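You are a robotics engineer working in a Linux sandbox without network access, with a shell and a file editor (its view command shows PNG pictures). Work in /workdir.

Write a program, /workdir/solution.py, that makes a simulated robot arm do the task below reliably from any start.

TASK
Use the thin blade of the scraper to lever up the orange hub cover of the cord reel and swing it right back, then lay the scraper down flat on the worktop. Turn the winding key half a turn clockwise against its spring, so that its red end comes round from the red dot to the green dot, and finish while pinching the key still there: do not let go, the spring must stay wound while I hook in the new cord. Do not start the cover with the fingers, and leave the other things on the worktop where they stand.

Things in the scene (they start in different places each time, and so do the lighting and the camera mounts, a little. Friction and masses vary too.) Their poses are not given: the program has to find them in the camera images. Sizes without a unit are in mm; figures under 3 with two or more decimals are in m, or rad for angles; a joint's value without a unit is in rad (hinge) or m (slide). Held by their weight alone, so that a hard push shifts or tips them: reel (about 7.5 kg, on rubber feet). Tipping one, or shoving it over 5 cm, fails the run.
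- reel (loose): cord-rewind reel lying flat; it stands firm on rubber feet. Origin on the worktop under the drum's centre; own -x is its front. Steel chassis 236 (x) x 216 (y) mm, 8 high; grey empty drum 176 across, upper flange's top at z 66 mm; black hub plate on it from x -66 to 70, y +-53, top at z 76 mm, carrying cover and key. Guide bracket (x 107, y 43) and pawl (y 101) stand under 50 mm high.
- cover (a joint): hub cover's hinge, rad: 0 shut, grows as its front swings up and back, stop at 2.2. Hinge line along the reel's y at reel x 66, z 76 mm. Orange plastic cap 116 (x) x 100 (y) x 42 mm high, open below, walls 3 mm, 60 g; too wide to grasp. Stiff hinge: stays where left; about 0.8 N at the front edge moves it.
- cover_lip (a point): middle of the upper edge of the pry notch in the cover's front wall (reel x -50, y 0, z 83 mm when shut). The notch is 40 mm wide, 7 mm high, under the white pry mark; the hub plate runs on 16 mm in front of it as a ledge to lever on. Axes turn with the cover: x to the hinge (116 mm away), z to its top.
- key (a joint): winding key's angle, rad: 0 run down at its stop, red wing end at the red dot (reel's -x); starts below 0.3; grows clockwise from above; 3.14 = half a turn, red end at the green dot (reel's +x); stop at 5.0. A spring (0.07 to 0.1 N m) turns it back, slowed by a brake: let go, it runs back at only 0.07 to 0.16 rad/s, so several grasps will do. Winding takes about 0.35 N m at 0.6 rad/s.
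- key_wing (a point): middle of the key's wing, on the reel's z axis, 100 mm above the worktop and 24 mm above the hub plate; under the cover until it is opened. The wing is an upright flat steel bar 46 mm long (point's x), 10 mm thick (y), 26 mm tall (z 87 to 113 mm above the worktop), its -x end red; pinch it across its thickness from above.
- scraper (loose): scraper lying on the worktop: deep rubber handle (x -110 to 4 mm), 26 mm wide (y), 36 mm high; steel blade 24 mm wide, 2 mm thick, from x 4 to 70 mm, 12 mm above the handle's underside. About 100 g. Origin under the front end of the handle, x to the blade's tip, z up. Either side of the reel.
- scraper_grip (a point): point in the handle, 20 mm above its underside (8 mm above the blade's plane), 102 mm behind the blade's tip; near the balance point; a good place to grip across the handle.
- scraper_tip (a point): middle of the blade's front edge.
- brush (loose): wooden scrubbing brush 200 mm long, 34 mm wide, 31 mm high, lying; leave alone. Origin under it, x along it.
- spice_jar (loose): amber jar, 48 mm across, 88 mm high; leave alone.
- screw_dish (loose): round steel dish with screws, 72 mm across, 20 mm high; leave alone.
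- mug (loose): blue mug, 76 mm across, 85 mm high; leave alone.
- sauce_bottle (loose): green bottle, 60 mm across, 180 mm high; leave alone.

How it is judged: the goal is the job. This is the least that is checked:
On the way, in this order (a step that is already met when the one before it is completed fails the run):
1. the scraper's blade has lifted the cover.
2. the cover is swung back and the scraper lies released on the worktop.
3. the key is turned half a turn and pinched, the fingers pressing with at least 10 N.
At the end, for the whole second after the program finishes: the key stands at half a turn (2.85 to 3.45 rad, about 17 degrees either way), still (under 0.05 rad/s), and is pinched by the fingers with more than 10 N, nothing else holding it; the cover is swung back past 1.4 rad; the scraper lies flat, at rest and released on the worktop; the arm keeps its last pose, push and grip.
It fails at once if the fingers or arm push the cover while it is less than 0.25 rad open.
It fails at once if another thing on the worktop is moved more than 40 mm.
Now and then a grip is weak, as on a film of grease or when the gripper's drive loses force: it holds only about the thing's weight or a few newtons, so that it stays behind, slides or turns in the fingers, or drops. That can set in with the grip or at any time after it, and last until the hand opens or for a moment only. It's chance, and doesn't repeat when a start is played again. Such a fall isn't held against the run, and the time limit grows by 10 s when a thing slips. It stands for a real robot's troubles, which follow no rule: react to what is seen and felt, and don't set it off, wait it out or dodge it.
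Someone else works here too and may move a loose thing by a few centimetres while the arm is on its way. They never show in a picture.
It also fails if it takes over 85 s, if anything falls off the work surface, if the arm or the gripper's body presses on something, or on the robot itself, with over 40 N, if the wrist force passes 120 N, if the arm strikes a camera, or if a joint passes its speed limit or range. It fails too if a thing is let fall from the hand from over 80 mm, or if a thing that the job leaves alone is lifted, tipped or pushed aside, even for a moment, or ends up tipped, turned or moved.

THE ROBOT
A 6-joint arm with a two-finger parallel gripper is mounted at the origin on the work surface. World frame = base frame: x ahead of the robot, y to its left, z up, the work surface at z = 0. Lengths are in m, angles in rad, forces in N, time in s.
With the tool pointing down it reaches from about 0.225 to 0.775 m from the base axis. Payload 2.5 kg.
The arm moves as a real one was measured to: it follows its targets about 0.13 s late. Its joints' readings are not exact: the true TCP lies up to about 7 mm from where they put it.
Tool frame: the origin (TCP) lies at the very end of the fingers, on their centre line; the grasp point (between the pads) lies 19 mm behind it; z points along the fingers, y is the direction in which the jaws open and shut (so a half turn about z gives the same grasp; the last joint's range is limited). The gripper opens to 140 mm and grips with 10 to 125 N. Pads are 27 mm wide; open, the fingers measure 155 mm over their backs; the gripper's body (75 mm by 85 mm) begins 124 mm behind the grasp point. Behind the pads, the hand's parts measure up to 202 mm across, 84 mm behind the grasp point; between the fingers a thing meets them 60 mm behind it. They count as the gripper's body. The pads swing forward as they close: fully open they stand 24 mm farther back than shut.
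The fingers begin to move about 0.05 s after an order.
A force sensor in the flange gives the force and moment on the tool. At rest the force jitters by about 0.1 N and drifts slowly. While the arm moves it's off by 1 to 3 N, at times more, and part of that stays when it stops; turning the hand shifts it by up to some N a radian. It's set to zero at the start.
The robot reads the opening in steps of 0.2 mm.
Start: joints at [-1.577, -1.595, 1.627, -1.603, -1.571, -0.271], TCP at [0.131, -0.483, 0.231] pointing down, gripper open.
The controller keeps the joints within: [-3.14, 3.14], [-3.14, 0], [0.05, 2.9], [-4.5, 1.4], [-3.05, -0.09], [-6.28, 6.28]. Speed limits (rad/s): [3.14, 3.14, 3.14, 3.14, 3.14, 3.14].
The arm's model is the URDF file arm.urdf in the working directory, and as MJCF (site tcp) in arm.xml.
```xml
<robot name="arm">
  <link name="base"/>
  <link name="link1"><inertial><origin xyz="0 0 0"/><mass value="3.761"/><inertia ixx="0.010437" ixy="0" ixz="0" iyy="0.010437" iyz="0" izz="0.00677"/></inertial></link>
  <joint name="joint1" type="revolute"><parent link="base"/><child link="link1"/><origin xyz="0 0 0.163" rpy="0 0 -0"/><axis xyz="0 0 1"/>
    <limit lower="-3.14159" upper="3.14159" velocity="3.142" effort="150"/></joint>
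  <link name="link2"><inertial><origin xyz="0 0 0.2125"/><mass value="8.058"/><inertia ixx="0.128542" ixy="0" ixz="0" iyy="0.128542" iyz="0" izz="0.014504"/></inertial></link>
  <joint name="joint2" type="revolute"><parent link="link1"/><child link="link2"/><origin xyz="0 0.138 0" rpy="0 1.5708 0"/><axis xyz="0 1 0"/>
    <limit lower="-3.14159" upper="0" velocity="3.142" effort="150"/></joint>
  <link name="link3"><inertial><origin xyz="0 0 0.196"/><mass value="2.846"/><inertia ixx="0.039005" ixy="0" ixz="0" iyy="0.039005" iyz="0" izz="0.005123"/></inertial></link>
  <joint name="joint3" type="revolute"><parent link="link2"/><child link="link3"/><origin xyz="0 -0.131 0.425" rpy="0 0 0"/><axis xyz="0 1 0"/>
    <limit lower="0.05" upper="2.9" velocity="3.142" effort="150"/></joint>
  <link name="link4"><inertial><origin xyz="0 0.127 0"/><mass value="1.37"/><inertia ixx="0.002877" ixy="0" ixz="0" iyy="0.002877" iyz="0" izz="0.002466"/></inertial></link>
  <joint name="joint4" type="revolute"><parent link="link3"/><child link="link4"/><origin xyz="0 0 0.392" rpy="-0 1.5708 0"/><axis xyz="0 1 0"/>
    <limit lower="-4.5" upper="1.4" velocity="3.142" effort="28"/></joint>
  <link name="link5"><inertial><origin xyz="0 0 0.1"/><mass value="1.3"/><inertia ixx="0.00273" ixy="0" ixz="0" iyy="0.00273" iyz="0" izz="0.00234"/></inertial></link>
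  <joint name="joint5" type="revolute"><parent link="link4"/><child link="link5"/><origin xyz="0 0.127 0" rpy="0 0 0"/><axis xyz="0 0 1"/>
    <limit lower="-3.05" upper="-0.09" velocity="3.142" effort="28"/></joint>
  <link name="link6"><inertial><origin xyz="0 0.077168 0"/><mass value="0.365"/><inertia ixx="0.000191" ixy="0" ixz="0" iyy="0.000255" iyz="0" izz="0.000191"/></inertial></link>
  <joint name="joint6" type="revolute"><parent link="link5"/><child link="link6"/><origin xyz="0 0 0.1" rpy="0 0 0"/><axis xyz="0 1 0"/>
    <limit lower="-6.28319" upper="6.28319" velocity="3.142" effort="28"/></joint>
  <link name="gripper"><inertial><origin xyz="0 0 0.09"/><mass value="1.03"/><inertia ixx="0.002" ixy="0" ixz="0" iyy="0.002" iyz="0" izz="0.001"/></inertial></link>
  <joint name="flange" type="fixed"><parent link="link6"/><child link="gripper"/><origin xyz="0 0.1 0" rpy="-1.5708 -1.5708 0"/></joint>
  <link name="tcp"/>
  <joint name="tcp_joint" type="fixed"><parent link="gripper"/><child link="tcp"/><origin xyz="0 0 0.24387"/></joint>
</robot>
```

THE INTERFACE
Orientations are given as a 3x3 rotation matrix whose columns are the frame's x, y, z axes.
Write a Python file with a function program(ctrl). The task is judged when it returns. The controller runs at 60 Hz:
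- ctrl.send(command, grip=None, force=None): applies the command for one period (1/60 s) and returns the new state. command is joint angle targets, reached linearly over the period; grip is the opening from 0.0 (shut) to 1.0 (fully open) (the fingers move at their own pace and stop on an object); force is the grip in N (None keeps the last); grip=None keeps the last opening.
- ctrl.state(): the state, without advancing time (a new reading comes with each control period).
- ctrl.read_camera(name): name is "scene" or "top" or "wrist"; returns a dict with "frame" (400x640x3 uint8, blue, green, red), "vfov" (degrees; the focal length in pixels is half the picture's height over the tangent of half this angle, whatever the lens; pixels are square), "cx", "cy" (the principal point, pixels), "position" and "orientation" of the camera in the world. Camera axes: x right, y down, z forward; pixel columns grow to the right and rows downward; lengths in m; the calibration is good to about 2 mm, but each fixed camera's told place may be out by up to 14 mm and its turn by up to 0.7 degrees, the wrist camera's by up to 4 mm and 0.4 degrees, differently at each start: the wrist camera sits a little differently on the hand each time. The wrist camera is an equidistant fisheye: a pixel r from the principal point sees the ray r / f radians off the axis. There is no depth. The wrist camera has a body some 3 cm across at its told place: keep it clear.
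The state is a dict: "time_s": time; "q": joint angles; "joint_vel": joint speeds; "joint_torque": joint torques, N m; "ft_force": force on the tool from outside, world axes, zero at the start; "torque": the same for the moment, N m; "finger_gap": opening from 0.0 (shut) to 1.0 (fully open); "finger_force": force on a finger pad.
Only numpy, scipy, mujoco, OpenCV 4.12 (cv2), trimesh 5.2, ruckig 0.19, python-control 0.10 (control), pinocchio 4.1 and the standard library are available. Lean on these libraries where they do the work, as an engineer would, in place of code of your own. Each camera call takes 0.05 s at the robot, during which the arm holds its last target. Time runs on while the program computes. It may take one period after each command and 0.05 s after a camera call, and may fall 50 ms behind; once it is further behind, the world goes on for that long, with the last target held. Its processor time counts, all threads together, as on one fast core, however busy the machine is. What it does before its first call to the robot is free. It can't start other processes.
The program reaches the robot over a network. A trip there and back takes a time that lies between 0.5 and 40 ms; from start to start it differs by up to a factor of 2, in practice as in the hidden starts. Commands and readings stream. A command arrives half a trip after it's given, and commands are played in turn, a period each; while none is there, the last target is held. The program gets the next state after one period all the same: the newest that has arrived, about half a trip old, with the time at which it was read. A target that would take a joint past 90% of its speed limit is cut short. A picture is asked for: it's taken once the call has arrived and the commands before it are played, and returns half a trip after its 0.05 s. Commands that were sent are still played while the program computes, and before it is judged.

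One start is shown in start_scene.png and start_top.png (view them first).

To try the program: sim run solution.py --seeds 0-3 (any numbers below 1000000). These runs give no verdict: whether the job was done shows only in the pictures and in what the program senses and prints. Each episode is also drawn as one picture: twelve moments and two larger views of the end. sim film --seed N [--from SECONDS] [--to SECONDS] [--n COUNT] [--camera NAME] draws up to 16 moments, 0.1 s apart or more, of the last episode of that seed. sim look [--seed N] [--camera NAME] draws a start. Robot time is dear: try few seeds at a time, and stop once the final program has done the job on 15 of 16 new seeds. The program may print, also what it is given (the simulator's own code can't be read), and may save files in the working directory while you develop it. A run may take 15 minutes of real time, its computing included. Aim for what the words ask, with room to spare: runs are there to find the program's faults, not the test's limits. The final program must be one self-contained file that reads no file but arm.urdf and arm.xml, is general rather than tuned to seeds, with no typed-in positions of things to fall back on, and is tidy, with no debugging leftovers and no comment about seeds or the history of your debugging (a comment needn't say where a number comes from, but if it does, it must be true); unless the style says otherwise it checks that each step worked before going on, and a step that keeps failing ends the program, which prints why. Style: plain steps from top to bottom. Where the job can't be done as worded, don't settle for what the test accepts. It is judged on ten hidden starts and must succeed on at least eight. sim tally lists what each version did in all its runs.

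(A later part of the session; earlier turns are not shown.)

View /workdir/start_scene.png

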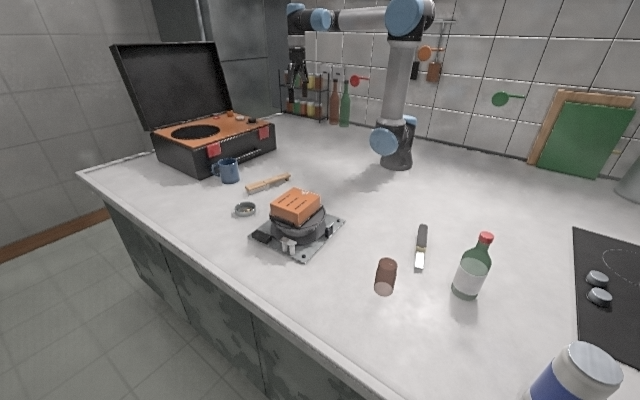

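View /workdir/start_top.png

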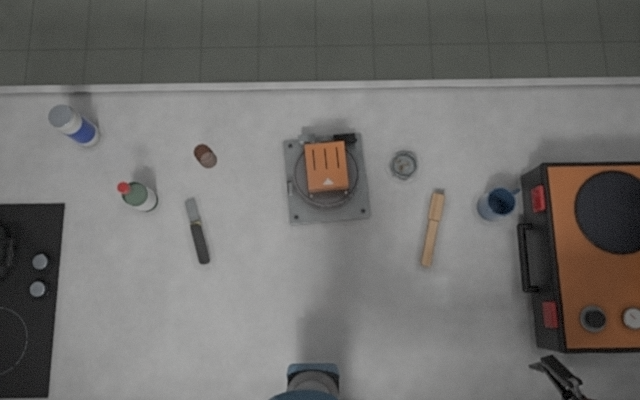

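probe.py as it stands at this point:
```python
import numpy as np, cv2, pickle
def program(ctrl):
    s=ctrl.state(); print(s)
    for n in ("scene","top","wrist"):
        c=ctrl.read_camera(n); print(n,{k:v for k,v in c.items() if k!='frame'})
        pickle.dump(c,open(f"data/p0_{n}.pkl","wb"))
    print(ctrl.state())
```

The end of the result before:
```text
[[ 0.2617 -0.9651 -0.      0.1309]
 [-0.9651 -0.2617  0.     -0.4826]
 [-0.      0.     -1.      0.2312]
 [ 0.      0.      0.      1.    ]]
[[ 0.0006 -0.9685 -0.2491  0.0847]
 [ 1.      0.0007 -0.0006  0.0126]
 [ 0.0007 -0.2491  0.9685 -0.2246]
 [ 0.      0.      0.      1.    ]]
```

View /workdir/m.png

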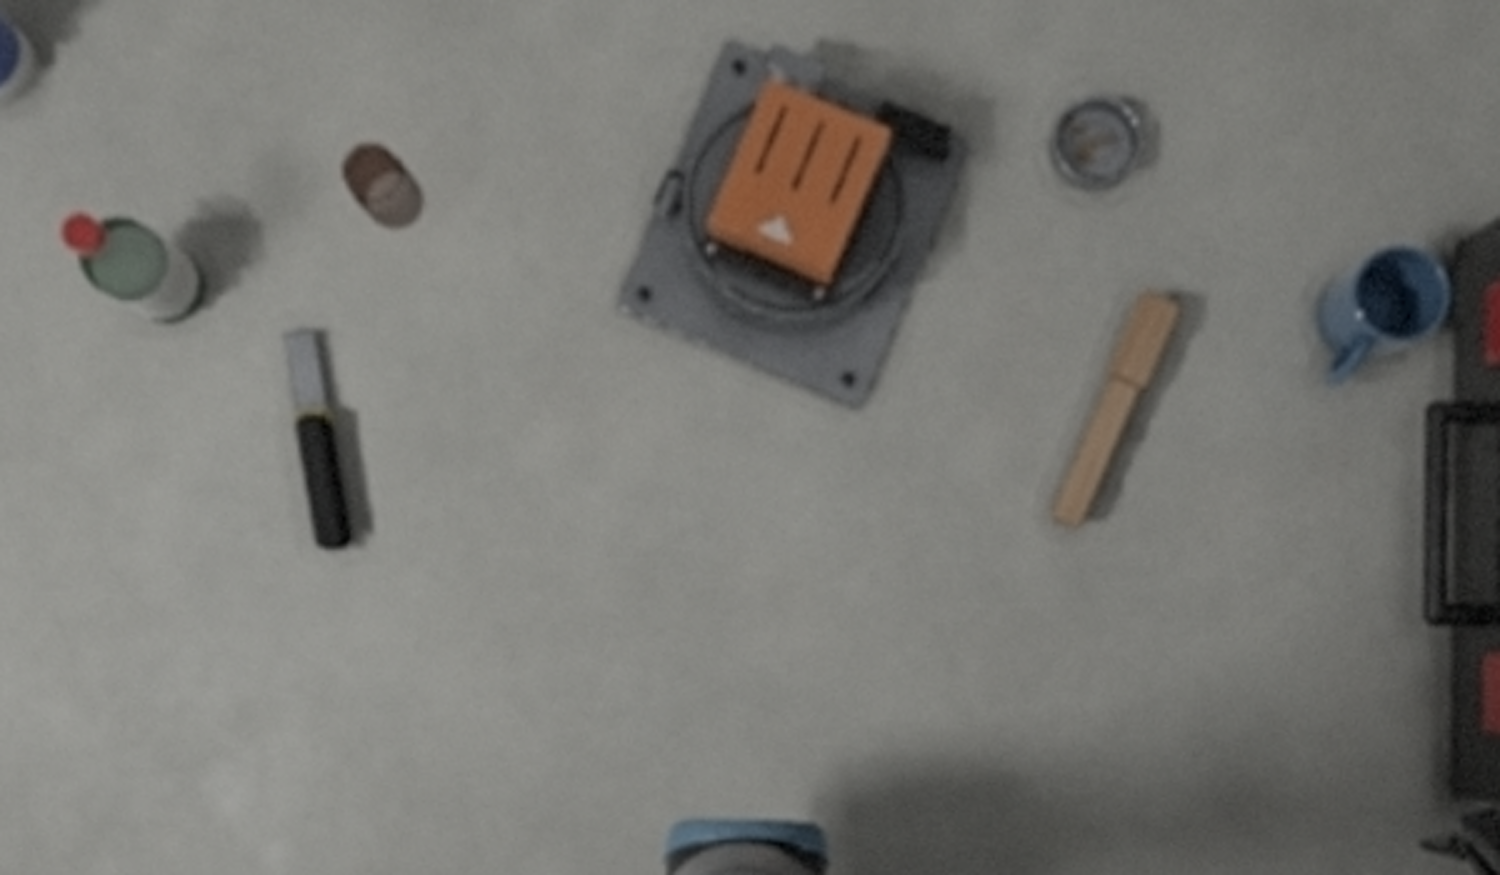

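```bash
cd /workdir; cat > base.py <<'E'
import cv2
import mujoco
import numpy as np
from ruckig import InputParameter, Ruckig, Trajectory
from scipy.optimize import least_squares
from scipy.spatial.transform import Rotation

cv2.setNumThreads(1)
DT = 1 / 60
MODEL = mujoco.MjModel.from_xml_path("arm.xml")
DATA = mujoco.MjData(MODEL)
inv=np.linalg.inv
class Failed(Exception): pass
def pose(xyz=(0, 0, 0), yaw=0.0, pitch=0.0):
    T = np.eye(4)
    T[:3, :3] = Rotation.from_euler("ZY", [yaw, pitch]).as_matrix()
    T[:3, 3] = xyz
    return T
def apply(T, p):
    return np.asarray(p) @ T[:3, :3].T + T[:3, 3]
def yaw_of(T): return np.arctan2(T[1,0],T[0,0])
def fk(q):
    DATA.qpos[:] = q
    mujoco.mj_kinematics(MODEL, DATA)
    T = np.eye(4)
    T[:3, :3] = DATA.site_xmat[0].reshape(3, 3) * [1, -1, -1]
    T[:3, 3] = DATA.site_xpos[0]
    return T
def ik(T, q):
    q = np.array(q); J = np.zeros((6, 6))
    for _ in range(60):
        now = fk(q)
        e = np.r_[T[:3, 3] - now[:3, 3], cv2.Rodrigues(T[:3, :3] @ now[:3, :3].T)[0].ravel()]
        if np.abs(e).max() < 2e-5:
            return q
        mujoco.mj_comPos(MODEL, DATA)
        mujoco.mj_jacSite(MODEL, DATA, J[:3], J[3:], 0)
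        dq = np.linalg.solve(J.T @ J + 1e-6 * np.eye(6), J.T @ e)
        q += dq * min(1, 0.3 / np.abs(dq).max())
    raise Failed("reach")
class View:
    def __init__(self, c, fisheye):
        self.image = c["frame"]; self.fisheye = fisheye
        self.f = self.image.shape[0] / 2 / np.tan(np.radians(c["vfov"]) / 2)
        self.centre = np.array([c["cx"], c["cy"]])
        self.T = np.eye(4); self.T[:3,:3]=c["orientation"]; self.T[:3,3]=c["position"]
    def project(self, p):
        c = (np.asarray(p) - self.T[:3,3]) @ self.T[:3,:3]
        if not self.fisheye:
            return self.centre + self.f * c[..., :2] / c[..., 2:]
        r = np.linalg.norm(c[..., :2], axis=-1, keepdims=True) + 1e-12
        return self.centre + self.f * np.arctan2(r, c[..., 2:]) * c[..., :2] / r
    def plan(self, T, xs, ys):
        g = np.stack([*np.meshgrid(xs, ys, indexing="ij"), np.zeros((len(xs), len(ys)))], -1)
        uv = self.project(apply(T, g)).astype(np.float32)
        return cv2.remap(self.image, uv, None, cv2.INTER_LINEAR)

def orange(im):
    hsv=cv2.cvtColor(im,cv2.COLOR_BGR2HSV)
    return cv2.inRange(hsv,(4,110,60),(20,255,255))
def blobs(mask,xs,ys):
    for c in cv2.findContours(mask,cv2.RETR_EXTERNAL,cv2.CHAIN_APPROX_NONE)[0]:
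        if len(c)<20: continue
        (u,v),(w,h),a=cv2.minAreaRect(c)
        st=xs[1]-xs[0]; a=np.radians(a)
        if w<h: w,h,a=h,w,a+np.pi/2
        yield np.array([xs[0]+v*st,ys[0]+u*st]),w*st,h*st,np.pi/2-a,cv2.contourArea(c)/max(w*h,1)
def coarse(v):
    xs,ys=np.arange(.2,.85,.002),np.arange(-.6,.6,.002)
    out=[]
    im=v.plan(pose((0,0,.118)),xs,ys)
    for c,l,w,a,fill in blobs(orange(im),xs,ys):
        if .1<l<.14 and .085<w<.12: out.append(pose((*c,0),(a+np.pi/2)%np.pi-np.pi/2)@pose((-.006,0,0)))
    g=cv2.cvtColor(v.plan(pose((0,0,.03)),xs,ys),cv2.COLOR_BGR2GRAY)
    bg=cv2.morphologyEx(g,cv2.MORPH_CLOSE,np.ones((25,25)))
    for c,l,w,a,fill in blobs((g<.55*bg).astype(np.uint8),xs,ys):
        if .1<l<.13 and .018<w<.04 and fill>.7: out.append(pose((*c,0),(a+np.pi/2)%np.pi-np.pi/2)@pose((.053,0,0)))
    return out
E
cat base.py > probe.py; cat >> probe.py <<'E'
import pickle
def program(ctrl):
    q=ctrl.state()['q']; log=[]; pics=[]
    def send(qq,grip=None,force=None):
        nonlocal q
        q=qq; s=ctrl.send(qq,grip,force); log.append(dict(s,cmd=qq))
    def go(T,t,grip=None,force=None):
        q0=q.copy(); q1=ik(T,q0); n=int(t*60)
        for i in range(1,n+1):
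            u=i/n; send(q0+(q1-q0)*u**3*(10-15*u+6*u*u),grip,force)
        for i in range(20): send(q)
    def snap(n="wrist"):
        c=ctrl.read_camera(n); c['state']=ctrl.state(); c['name']=n; pics.append(c); return View(c,n=="wrist")
    r=coarse(snap("top")); print(r); reel,scr=r; snap("scene")
    go(reel@pose((-.17,0,.22)),2.5,0.); snap()
    go(reel@pose((-.17,0,.12)),1); snap()
    go(reel@pose((-.22,0,.09)),1); snap()
    go(reel@pose((-.17,0,.2)),1,.45)
    go(scr@pose((-.05,0,.13)),1.5); snap()
    go(scr@pose((-.032,0,.06)),1); snap()
    go(scr@pose((-.032,0,.016)),1); snap()
    go(scr@pose((-.032,0,.016)),.6,0.,60); snap()
    go(scr@pose((-.032,0,.15)),1); snap()
    go(reel@pose((-.19,0,.12)),1.5); snap()
    go(reel@pose((-.165,0,.09)),1); snap(); snap("scene"); snap("top")
    pickle.dump((pics,log),open("data/probe_%d.pkl"%int(reel[0,3]*1e4),"wb"))
E
sim run probe.py --seeds 0; ls data
```

```text
seed 0: stopped at 0.07 s: the program stopped with an error, or used up its computing time (0.07 s)
  peaks (forces smoothed over 0.04 s; joint_speed as a share of its limit): {'wrist_N': 0.01, 'joint_speed': 0.0}
  printed:
    Traceback (most recent call last):
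      File "/workdir/probe.py", line 92, in program
        r=coarse(snap("top")); print(r); reel,scr=r; snap("scene")
                                         ^^^^^^^^
    ValueError: not enough values to unpack (expected 2, got 1)
    [array([[ 0.9216354 ,  0.38805694,  0.        ,  0.67716904],
           [-0.38805694,  0.9216354 ,  0.        , -0.03438693],
           [ 0.        ,  0.        ,  1.        ,  0.        ],
           [ 0.        ,  0.        ,  0.        ,  1.        ]])]
1 run
p0_scene.pkl
p0_top.pkl
p0_wrist.pkl
```

```bash
cd /workdir; python3 -c "
from base import *
import pickle
np.set_printoptions(precision=4,suppress=True)
c=pickle.load(open('data/p0_top.pkl','rb'))
for i in range(10):
  if i: c['frame']=cv2.imread(f'pics/look_{i}.png')
  v=View(c,False)
  xs,ys=np.arange(.2,.85,.002),np.arange(-.6,.6,.002)
  g=cv2.cvtColor(v.plan(pose((0,0,.03)),xs,ys),cv2.COLOR_BGR2GRAY)
  bg=cv2.morphologyEx(g,cv2.MORPH_CLOSE,np.ones((25,25)))
  print(i,[T[:2,3] for T in coarse(v)])
  for b in blobs((g<.55*bg).astype(np.uint8),xs,ys):
    if .08<b[1]<.2 and b[2]<.05: print(b)
"
```

```text
0 [array([ 0.6777, -0.0346])]
(array([0.4983, 0.3409]), np.float64(0.17127299499511733), np.float64(0.043761619567871134), np.float64(0.16977825054726003), 0.5734349151596464)
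1 [array([0.6506, 0.0816]), array([0.475 , 0.2906])]
(array([ 0.4521, -0.5819]), np.float64(0.11904051208496104), np.float64(0.03154915809631351), np.float64(0.09347668794567232), 0.23751021541203027)
(array([0.422 , 0.2881]), np.float64(0.12014958190917979), np.float64(0.03310534667968753), np.float64(0.04758309867060917), 0.8210994785320513)
(array([ 0.3395, -0.5966]), np.float64(0.1309469146728517), np.float64(0.013731513977050793), np.float64(0.09966867063816087), 0.4082088033936552)
2 [array([ 0.6548, -0.0617])]
(array([0.5118, 0.3226]), np.float64(0.17441329956054702), np.float64(0.04919349670410161), np.float64(-0.4636475906407118), 0.5962703909134669)
3 [array([ 0.6589, -0.0379])]
(array([ 0.609 , -0.0442]), np.float64(0.1207491683959962), np.float64(0.026167310714721705), np.float64(-1.5208379547480457), 0.6412039680254285)
(array([0.524 , 0.2955]), np.float64(0.16802542114257826), np.float64(0.039084178924560585), np.float64(-0.2639637055275432), 0.5813798006784985)
4 [array([0.6754, 0.0112]), array([0.505 , 0.3262])]
(array([0.4533, 0.3381]), np.float64(0.1080824737548829), np.float64(0.03163023948669436), np.float64(-0.22679884310705356), 0.8675877082426724)
5 [array([0.6865, 0.0526]), array([ 0.4974, -0.3263])]
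(array([ 0.447 , -0.3099]), np.float64(0.11310996246337901), np.float64(0.02904704093933108), np.float64(-0.31290122134953946), 0.8467483724858842)
(array([ 0.4746, -0.5599]), np.float64(0.1785725402832033), np.float64(0.044045101165771525), np.float64(0.04934264920282461), 0.19300096612048812)
(array([0.4185, 0.3442]), np.float64(0.11609666442871104), np.float64(0.016636346817016617), np.float64(-0.17985350493849106), 0.7362442036755772)
6 [array([ 0.6534, -0.0159]), array([ 0.5409, -0.312 ])]
(array([ 0.4881, -0.3066]), np.float64(0.1102932128906251), np.float64(0.02759881210327151), np.float64(-0.10220670476889859), 0.8725471269624898)
(array([ 0.4087, -0.5647]), np.float64(0.12213165283203135), np.float64(0.036177078247070345), np.float64(0.3109983594611643), 0.16340881244737243)
7 [array([0.6703, 0.0281]), array([0.5497, 0.3055])]
(array([0.4975, 0.2964]), np.float64(0.11351353454589853), np.float64(0.028014282226562524), np.float64(0.17219094133681723), 0.875471644895695)
(array([ 0.5201, -0.5811]), np.float64(0.18978958129882828), np.float64(0.04486362838745121), np.float64(-0.058755820941115866), 0.3582061822455893)
(array([ 0.3398, -0.5581]), np.float64(0.08366742706298835), np.float64(0.042201320648193395), np.float64(0.2984989460429319), 0.1852231614248063)
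8 [array([0.6494, 0.0628]), array([ 0.556, -0.329])]
(array([ 0.63 , -0.572]), np.float64(0.08800000000000008), np.float64(0.01200000000000001), np.float64(0.0), 0.38257575757575757)
(array([ 0.503, -0.329]), np.float64(0.12200000000000011), np.float64(0.03400000000000003), np.float64(0.0), 0.7454194792671167)
(array([ 0.337, -0.581]), np.float64(0.13000000000000012), np.float64(0.038000000000000034), np.float64(0.0), 0.3672064777327935)
9 [array([ 0.6783, -0.0465]), array([ 0.4917, -0.2972])]
(array([ 0.6322, -0.0605]), np.float64(0.1232114715576173), np.float64(0.023345685958862324), np.float64(-1.4360249293025644), 0.5965673760334173)
(array([0.472, 0.304]), np.float64(0.18604084777832047), np.float64(0.01967739677429201), np.float64(-0.4636475906407118), 0.5730988422942597)
(array([ 0.4406, -0.3111]), np.float64(0.10717647552490243), np.float64(0.02981996726989749), np.float64(0.2662520599837075), 0.8829790018201454)
```

```bash
cd /workdir; python3 - <<'E'
s=open('base.py').read()
i=s.index("    g=cv2.cvtColor(v.plan(pose((0,0,.03))")
s=s[:i]+'''    out.append(spot_scraper(v,out[0])[0])
    return out
def spot_scraper(v,reel):
    step=.004
    xs,ys=np.arange(.1,.9,step),np.arange(-.6,.6,step)
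    g=np.log(cv2.blur(v.plan(pose((0,0,.03)),xs,ys).max(2).astype(np.float32),(2,2),anchor=(0,0))*0+v.plan(pose((0,0,.03)),xs,ys).max(2)+8)
    X,Y=np.meshgrid(xs,ys,indexing="ij")
    r=np.hypot(X,Y)
    ok=(r>.25)&(r<.78)&(np.hypot(X-reel[0,3],Y-reel[1,3])>.12)
    kx,ky=np.meshgrid(*[np.arange(-22,23)*step]*2,indexing="ij")
    best=(-9,)
    for a in np.arange(0,np.pi,np.pi/18):
        u,w=kx*np.cos(a)+ky*np.sin(a),ky*np.cos(a)-kx*np.sin(a)
        def mean(u0,u1,w0,w1):
            k=((u>u0)&(u<u1)&(w>w0)&(w<w1)).astype(np.float32)
            return cv2.filter2D(g,-1,k/k.sum())
        core=np.maximum(mean(-.052,0,-.009,.009),mean(0,.052,-.009,.009))
        rim=np.min([mean(-.05,.05,.022,.04),mean(-.05,.05,-.04,-.022),mean(.064,.084,-.012,.012),mean(-.084,-.064,-.012,.012)],0)
        sc=(rim-core)*ok
        i=np.unravel_index(sc.argmax(),sc.shape)
        if sc[i]>best[0]: best=(sc[i],X[i],Y[i],a)
    return pose((best[1],best[2],0),(best[3]+np.pi/2)%np.pi-np.pi/2)@pose((.053,0,0)),best[0]
'''
p=open('probe.py').read()
open('base.py','w').write(s)
open('probe.py','w').write(s+p[p.index("import pickle"):])
E
python3 -c "
from base import *
import pickle,time
np.set_printoptions(precision=4,suppress=True)
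c=pickle.load(open('data/p0_top.pkl','rb'))
for i in range(11):
  if i: c['frame']=cv2.imread(f'pics/look_{i}.png' if i<10 else 'start_top.png')
  v=View(c,False);t=time.time()
  r=coarse(v)
  print(i,time.time()-t,[(T[:2,3],round(yaw_of(T),2)) for T in r],spot_scraper(v,r[0])[1])
"
```

```text
0 0.5937175750732422 [(array([ 0.6777, -0.0346]), np.float64(-0.4)), (array([ 0.1181, -0.4142]), np.float64(1.22))] 1.3003697
1 0.4192686080932617 [(array([0.6506, 0.0816]), np.float64(0.48)), (array([ 0.1181, -0.5502]), np.float64(1.22))] 1.5091114
2 0.5113718509674072 [(array([ 0.6548, -0.0617]), np.float64(-0.43)), (array([0.5259, 0.3135]), np.float64(-0.52))] 1.3695753
3 0.6257338523864746 [(array([ 0.6589, -0.0379]), np.float64(0.06)), (array([ 0.1181, -0.4142]), np.float64(1.22))] 1.3991227
4 0.6038515567779541 [(array([0.6754, 0.0112]), np.float64(-0.3)), (array([ 0.1181, -0.5502]), np.float64(1.22))] 1.4689255
5 0.6482160091400146 [(array([0.6865, 0.0526]), np.float64(-0.1)), (array([ 0.1181, -0.5502]), np.float64(1.22))] 1.3446484
6 0.5990443229675293 [(array([ 0.6534, -0.0159]), np.float64(-0.08)), (array([ 0.1181, -0.5502]), np.float64(1.22))] 1.3520646
7 0.58966064453125 [(array([0.6703, 0.0281]), np.float64(-0.3)), (array([ 0.1181, -0.4062]), np.float64(1.22))] 1.4320517
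8 0.6148076057434082 [(array([0.6494, 0.0628]), np.float64(0.24)), (array([ 0.1181, -0.5502]), np.float64(1.22))] 1.6613533
9 0.5917704105377197 [(array([ 0.6783, -0.0465]), np.float64(0.14)), (array([ 0.1181, -0.3822]), np.float64(1.22))] 1.1670411
10 0.6363930702209473 [(array([ 0.6764, -0.0294]), np.float64(0.05)), (array([ 0.1181, -0.5502]), np.float64(1.22))] 1.4324493
```

```bash
cd /workdir; for f in base.py probe.py; do sed -i 's/ok=(r>.25)&(r<.78)&/ok=(X>.28)\&(np.abs(Y)<.5)\&(r<.78)\&/' $f; done
python3 -c "
from base import *
import pickle,time
np.set_printoptions(precision=4,suppress=True)
c=pickle.load(open('data/p0_top.pkl','rb'))
for i in range(11):
  if i: c['frame']=cv2.imread(f'pics/look_{i}.png' if i<10 else 'start_top.png')
  v=View(c,False);t=time.time()
  r=coarse(v)
  print(i,time.time()-t,[(T[:2,3],round(yaw_of(T),2)) for T in r],spot_scraper(v,r[0])[1])
"
```

```text
0 0.45208001136779785 [(array([ 0.6777, -0.0346]), np.float64(-0.4)), (array([0.5202, 0.3492]), np.float64(0.17))] 1.2109265
1 0.410092830657959 [(array([0.6506, 0.0816]), np.float64(0.48)), (array([0.4722, 0.2972]), np.float64(0.17))] 1.1418655
2 0.5880308151245117 [(array([ 0.6548, -0.0617]), np.float64(-0.43)), (array([0.5259, 0.3135]), np.float64(-0.52))] 1.3695753
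3 0.6107895374298096 [(array([ 0.6589, -0.0379]), np.float64(0.06)), (array([0.5482, 0.2908]), np.float64(-0.17))] 1.2677946
4 0.4665663242340088 [(array([0.6754, 0.0112]), np.float64(-0.3)), (array([0.5042, 0.3308]), np.float64(-0.17))] 1.2546751
5 0.45278024673461914 [(array([0.6865, 0.0526]), np.float64(-0.1)), (array([ 0.4938, -0.3261]), np.float64(-0.35))] 1.0129802
6 0.5471208095550537 [(array([ 0.6534, -0.0159]), np.float64(-0.08)), (array([ 0.545, -0.308]), np.float64(0.0))] 0.7968745
7 0.45888543128967285 [(array([0.6703, 0.0281]), np.float64(-0.3)), (array([0.5458, 0.3141]), np.float64(0.35))] 1.1949801
8 0.40189552307128906 [(array([0.6494, 0.0628]), np.float64(0.24)), (array([ 0.5482, -0.3372]), np.float64(-0.17))] 1.2510805
9 0.4121415615081787 [(array([ 0.6783, -0.0465]), np.float64(0.14)), (array([ 0.4898, -0.2979]), np.float64(0.35))] 0.9595003
10 0.5123226642608643 [(array([ 0.6764, -0.0294]), np.float64(0.05)), (array([0.5339, 0.3265]), np.float64(0.52))] 0.61399746
```

```bash
cd /workdir; sim run probe.py --seeds 0; python3 -c "
import pickle,glob,cv2,numpy as np
p,l=pickle.load(open(glob.glob('data/probe_*')[0],'rb'))
im=[c['frame'] for c in p[2:]]
print(len(im))
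cv2.imwrite('m.png',np.vstack([np.hstack(im[i:i+3]) for i in (0,3,6,9)]))
"
```

View /workdir/m.png

```text
seed 0: ran (19.27 s, 0.24 s of it while the program computed)
  peaks (forces smoothed over 0.04 s; joint_speed as a share of its limit): {'wrist_N': 7.28, 'joint_speed': 0.33}
  printed:
    [array([[ 0.9216354 ,  0.38805694,  0.        ,  0.67716904],
           [-0.38805694,  0.9216354 ,  0.        , -0.03438693],
           [ 0.        ,  0.        ,  1.        ,  0.        ],
           [ 0.        ,  0.        ,  0.        ,  1.        ]]), array([[ 0.98480775, -0.17364818,  0.        ,  0.52019481],
           [ 0.17364818,  0.98480775,  0.        ,  0.34920335],
           [ 0.        ,  0.        ,  1.        ,  0.        ],
           [ 0.        ,  0.        ,  0.        ,  1.        ]])]
seed 0 drawn, picture: /workdir/pics/film_3_0.png
1 run
12
```

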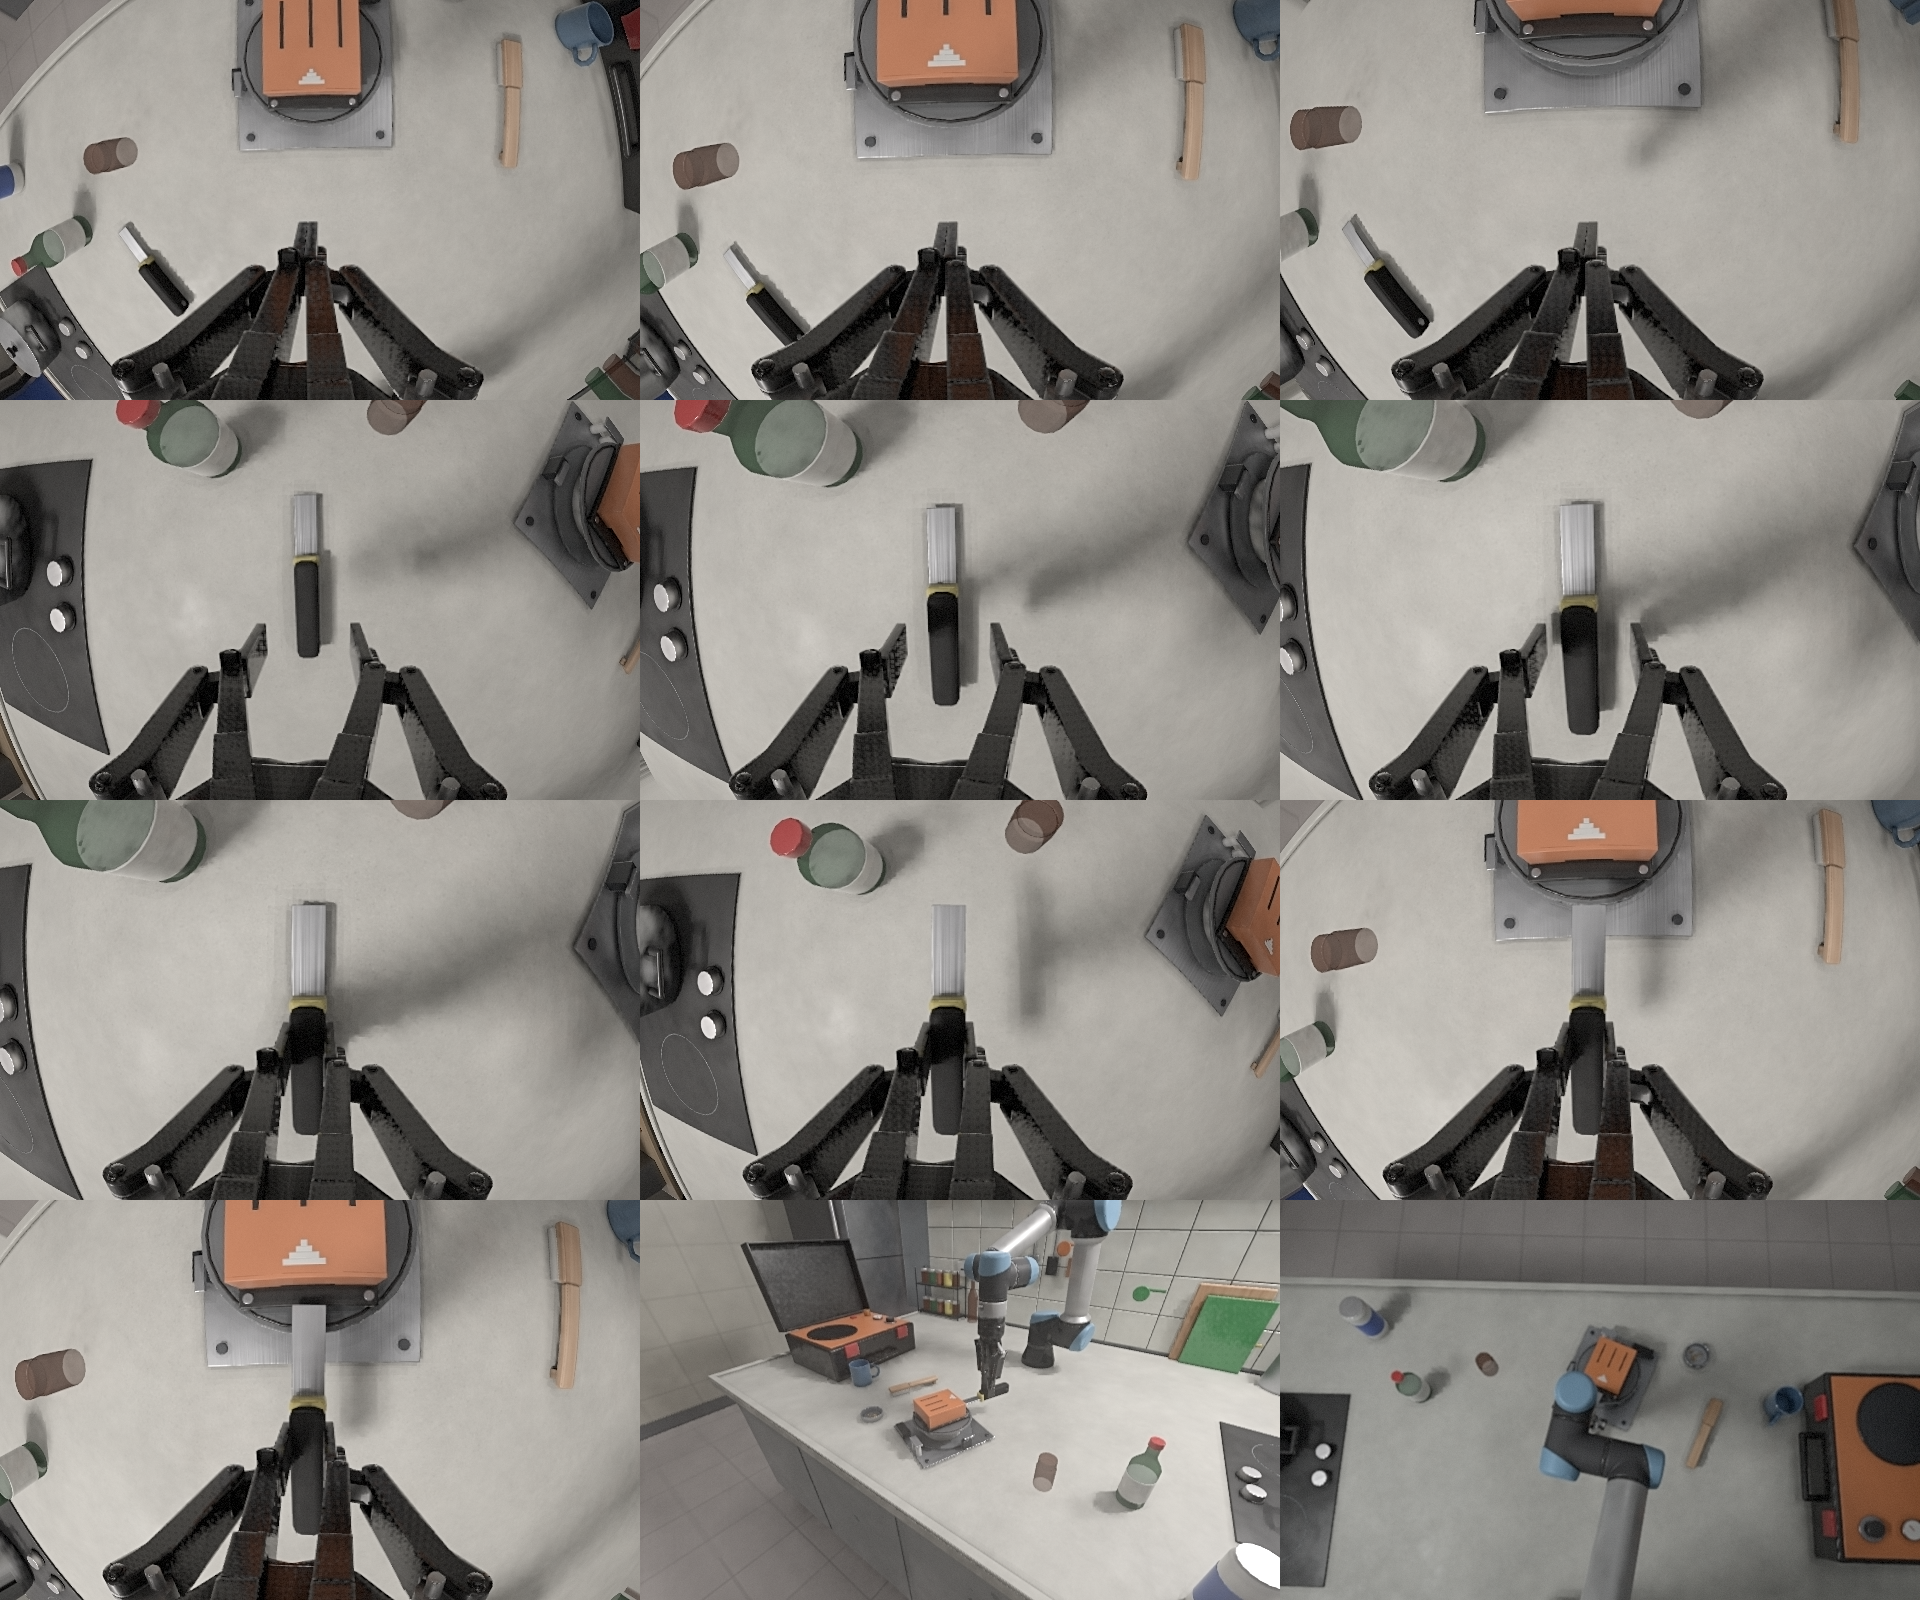

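```bash
cd /workdir; cat > a.py <<'E'
from base import *
import pickle,glob
np.set_printoptions(precision=4,suppress=True,linewidth=160)
p,l=pickle.load(open(glob.glob('data/probe_*')[0],'rb'))
for c in p:
    if c['name']=='wrist':
        v=View(c,True); print((inv(fk(c['state']['q']))@v.T)[:3,3],fk(c['state']['q'])[:3,3],c['state']['finger_gap']*140,c['state']['finger_force'],c['state']['ft_force'],c['state']['torque'])
def crop(i,x,y,w=200,h=250): return cv2.resize(p[i]['frame'][y:y+h,x:x+w],None,fx=3.2,fy=3.2,interpolation=cv2.INTER_CUBIC)
cv2.imwrite('m.png',np.vstack([np.hstack([crop(3,210,0),crop(11,210,0),crop(2,210,0)]),np.hstack([crop(5,210,70),crop(7,210,90),crop(9,210,90)])]))
import matplotlib; matplotlib.use('Agg'); import matplotlib.pyplot as plt
t=[s['time_s'] for s in l]
f,a=plt.subplots(4,figsize=(16,12))
a[0].plot(t,[s['ft_force'] for s in l]);a[1].plot(t,[s['torque'] for s in l]);a[2].plot(t,[[s['finger_force'],s['finger_gap']*140] for s in l]);a[3].plot(t,[fk(s['q'])[:3,3]-fk(s['cmd'])[:3,3] for s in l]);a[3].set_ylim(-.003,.003)
plt.savefig('f.png')
E
python3 a.py
```

View /workdir/m.png

```text
[ 0.0847 -0.0126  0.2246] [0.5205 0.0316 0.22  ] 0.0 0.0 [-5.6805 -1.5114 -0.4859] [-0.0562  0.1715  0.032 ]
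[ 0.0847 -0.0126  0.2246] [0.5205 0.0316 0.12  ] 0.0 0.0 [-6.2785 -1.5482 -0.2743] [-0.0509  0.1944  0.0395]
[ 0.0847 -0.0126  0.2246] [0.4744 0.051  0.09  ] 0.0 0.0 [-5.8881 -1.5541 -0.0335] [-0.0464  0.1795  0.0398]
[ 0.0847 -0.0126  0.2246] [0.471  0.3405 0.13  ] 63.03999999999999 0.0 [-8.4172 -5.55    0.0121] [-0.1725  0.2641  0.0722]
[ 0.0847 -0.0126  0.2246] [0.4887 0.3436 0.06  ] 63.03999999999999 0.0 [-8.2783 -4.6737  0.1887] [-0.142   0.2588  0.0727]
[ 0.0847 -0.0126  0.2246] [0.4887 0.3436 0.016 ] 63.03999999999999 0.0 [-7.6787 -4.8985 -0.2424] [-0.1566  0.2429  0.0739]
[ 0.0847 -0.0126  0.2246] [0.489  0.3439 0.0165] 23.246 58.4517361340113 [-8.2591 -4.3556  4.7667] [0.0507 0.3409 0.0735]
[ 0.0847 -0.0126  0.2246] [0.4886 0.3436 0.1499] 23.246 58.20160797215067 [-8.4601 -4.9826 -1.5957] [-0.1555  0.2303  0.0752]
[ 0.0847 -0.0126  0.2246] [0.502  0.0394 0.1199] 23.246 58.200572597561404 [-6.1859 -1.5825 -1.2644] [-0.0493  0.1627  0.0368]
[ 0.0847 -0.0126  0.2246] [0.525  0.0297 0.0899] 23.246 58.20845584385097 [-6.4913 -2.0136 -1.7965] [-0.0753  0.1922  0.0397]
```

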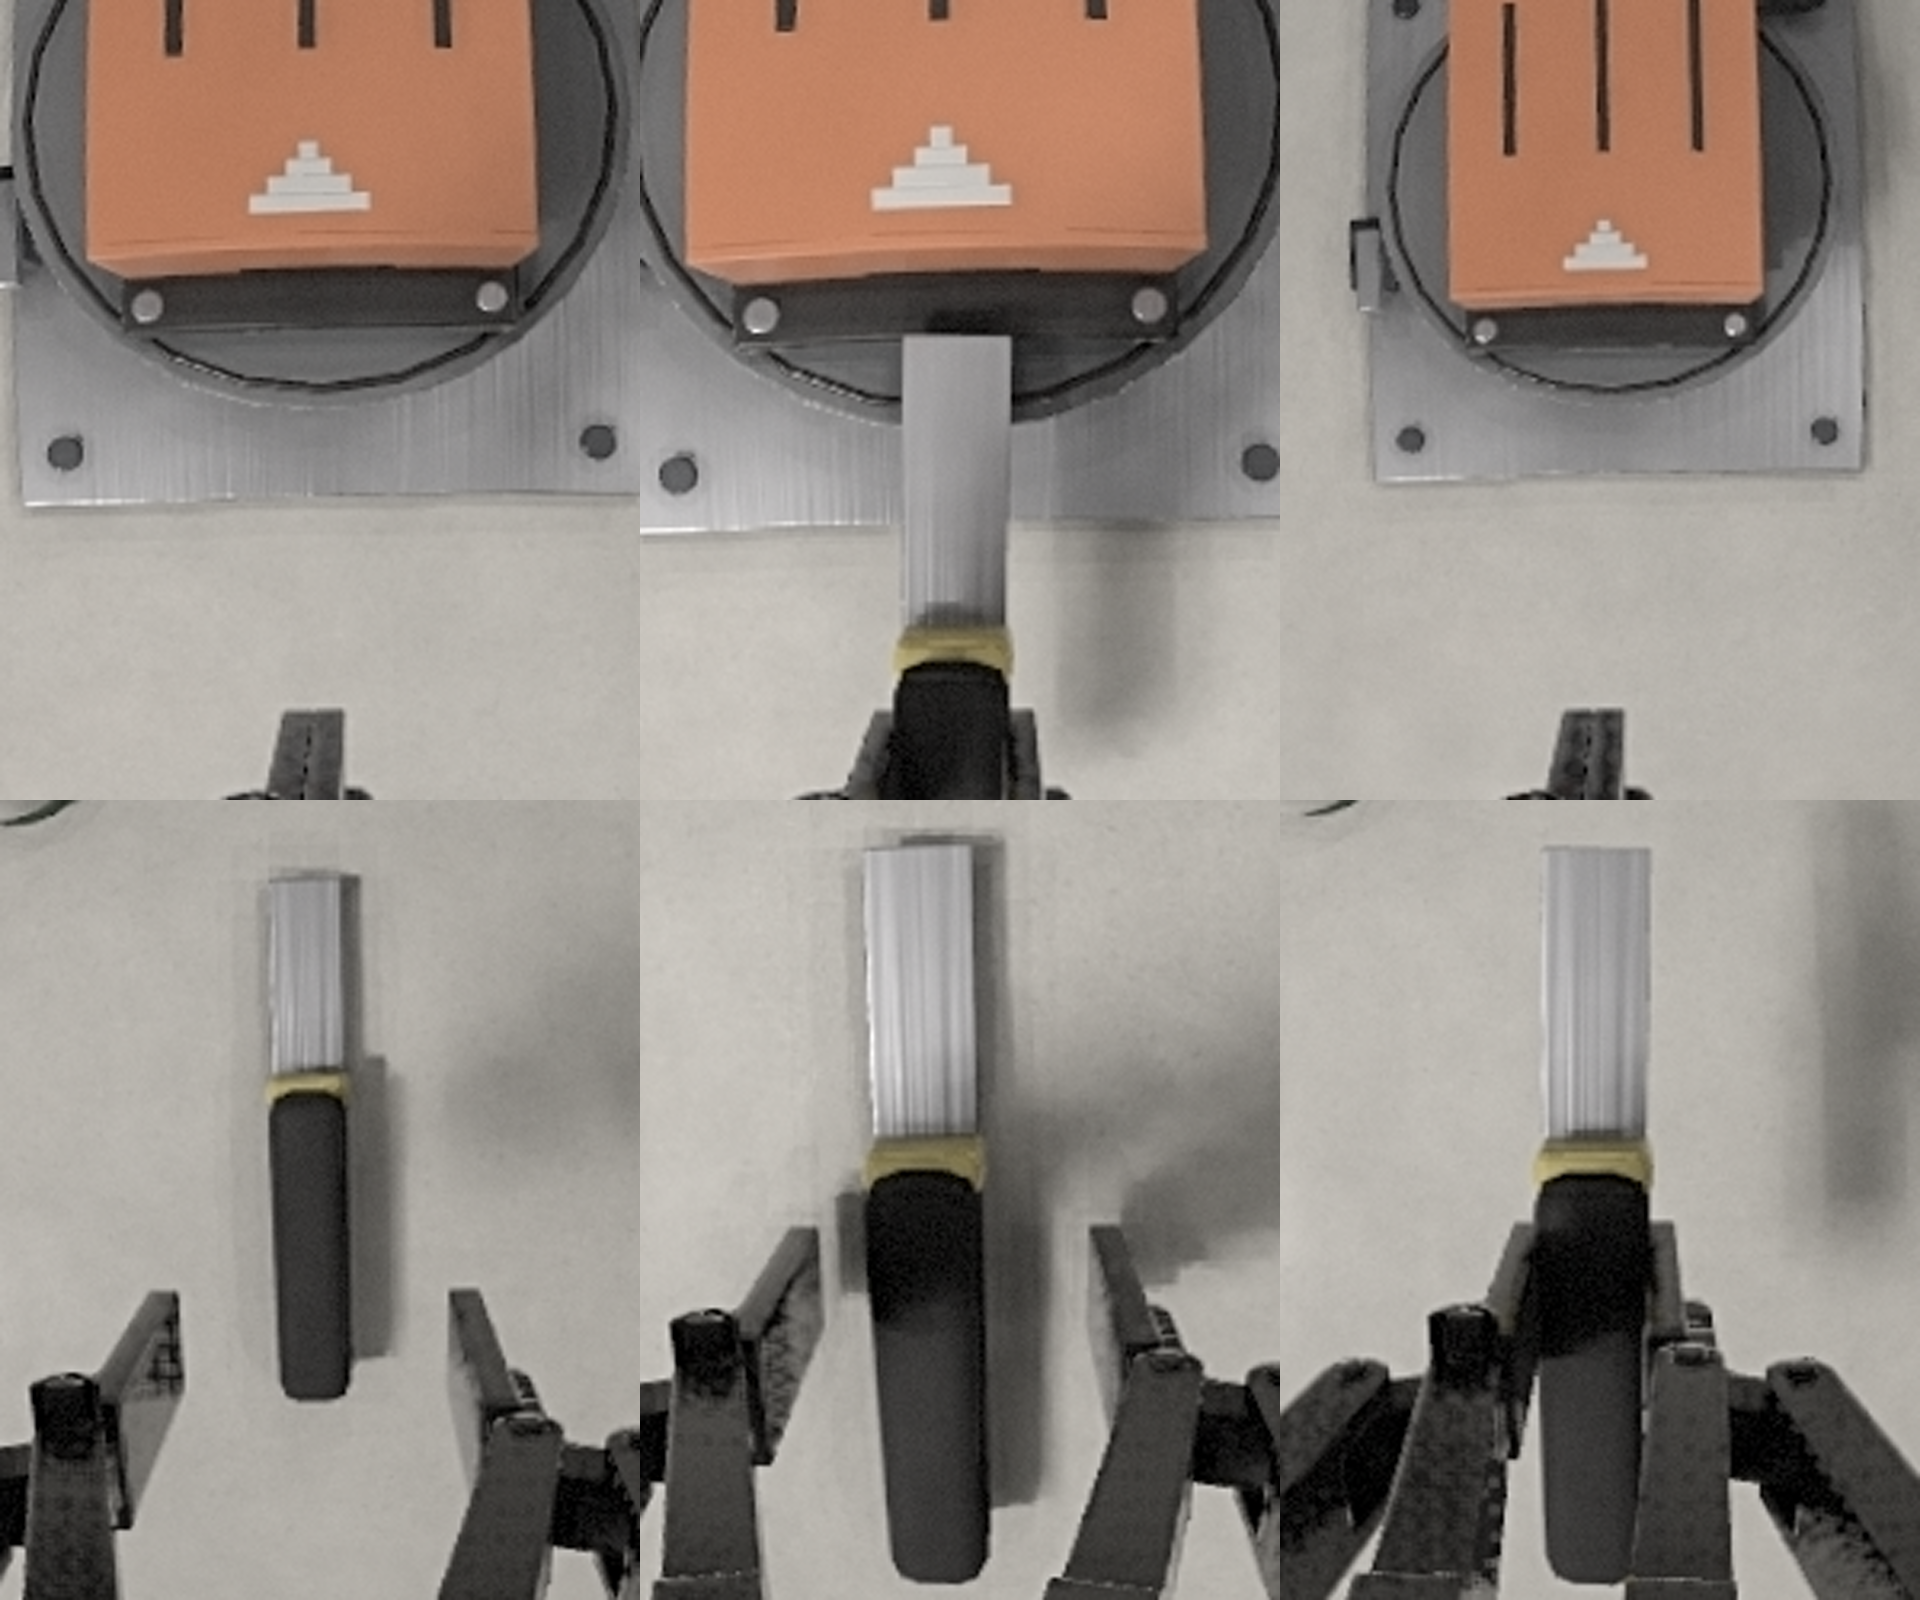

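View /workdir/f.png

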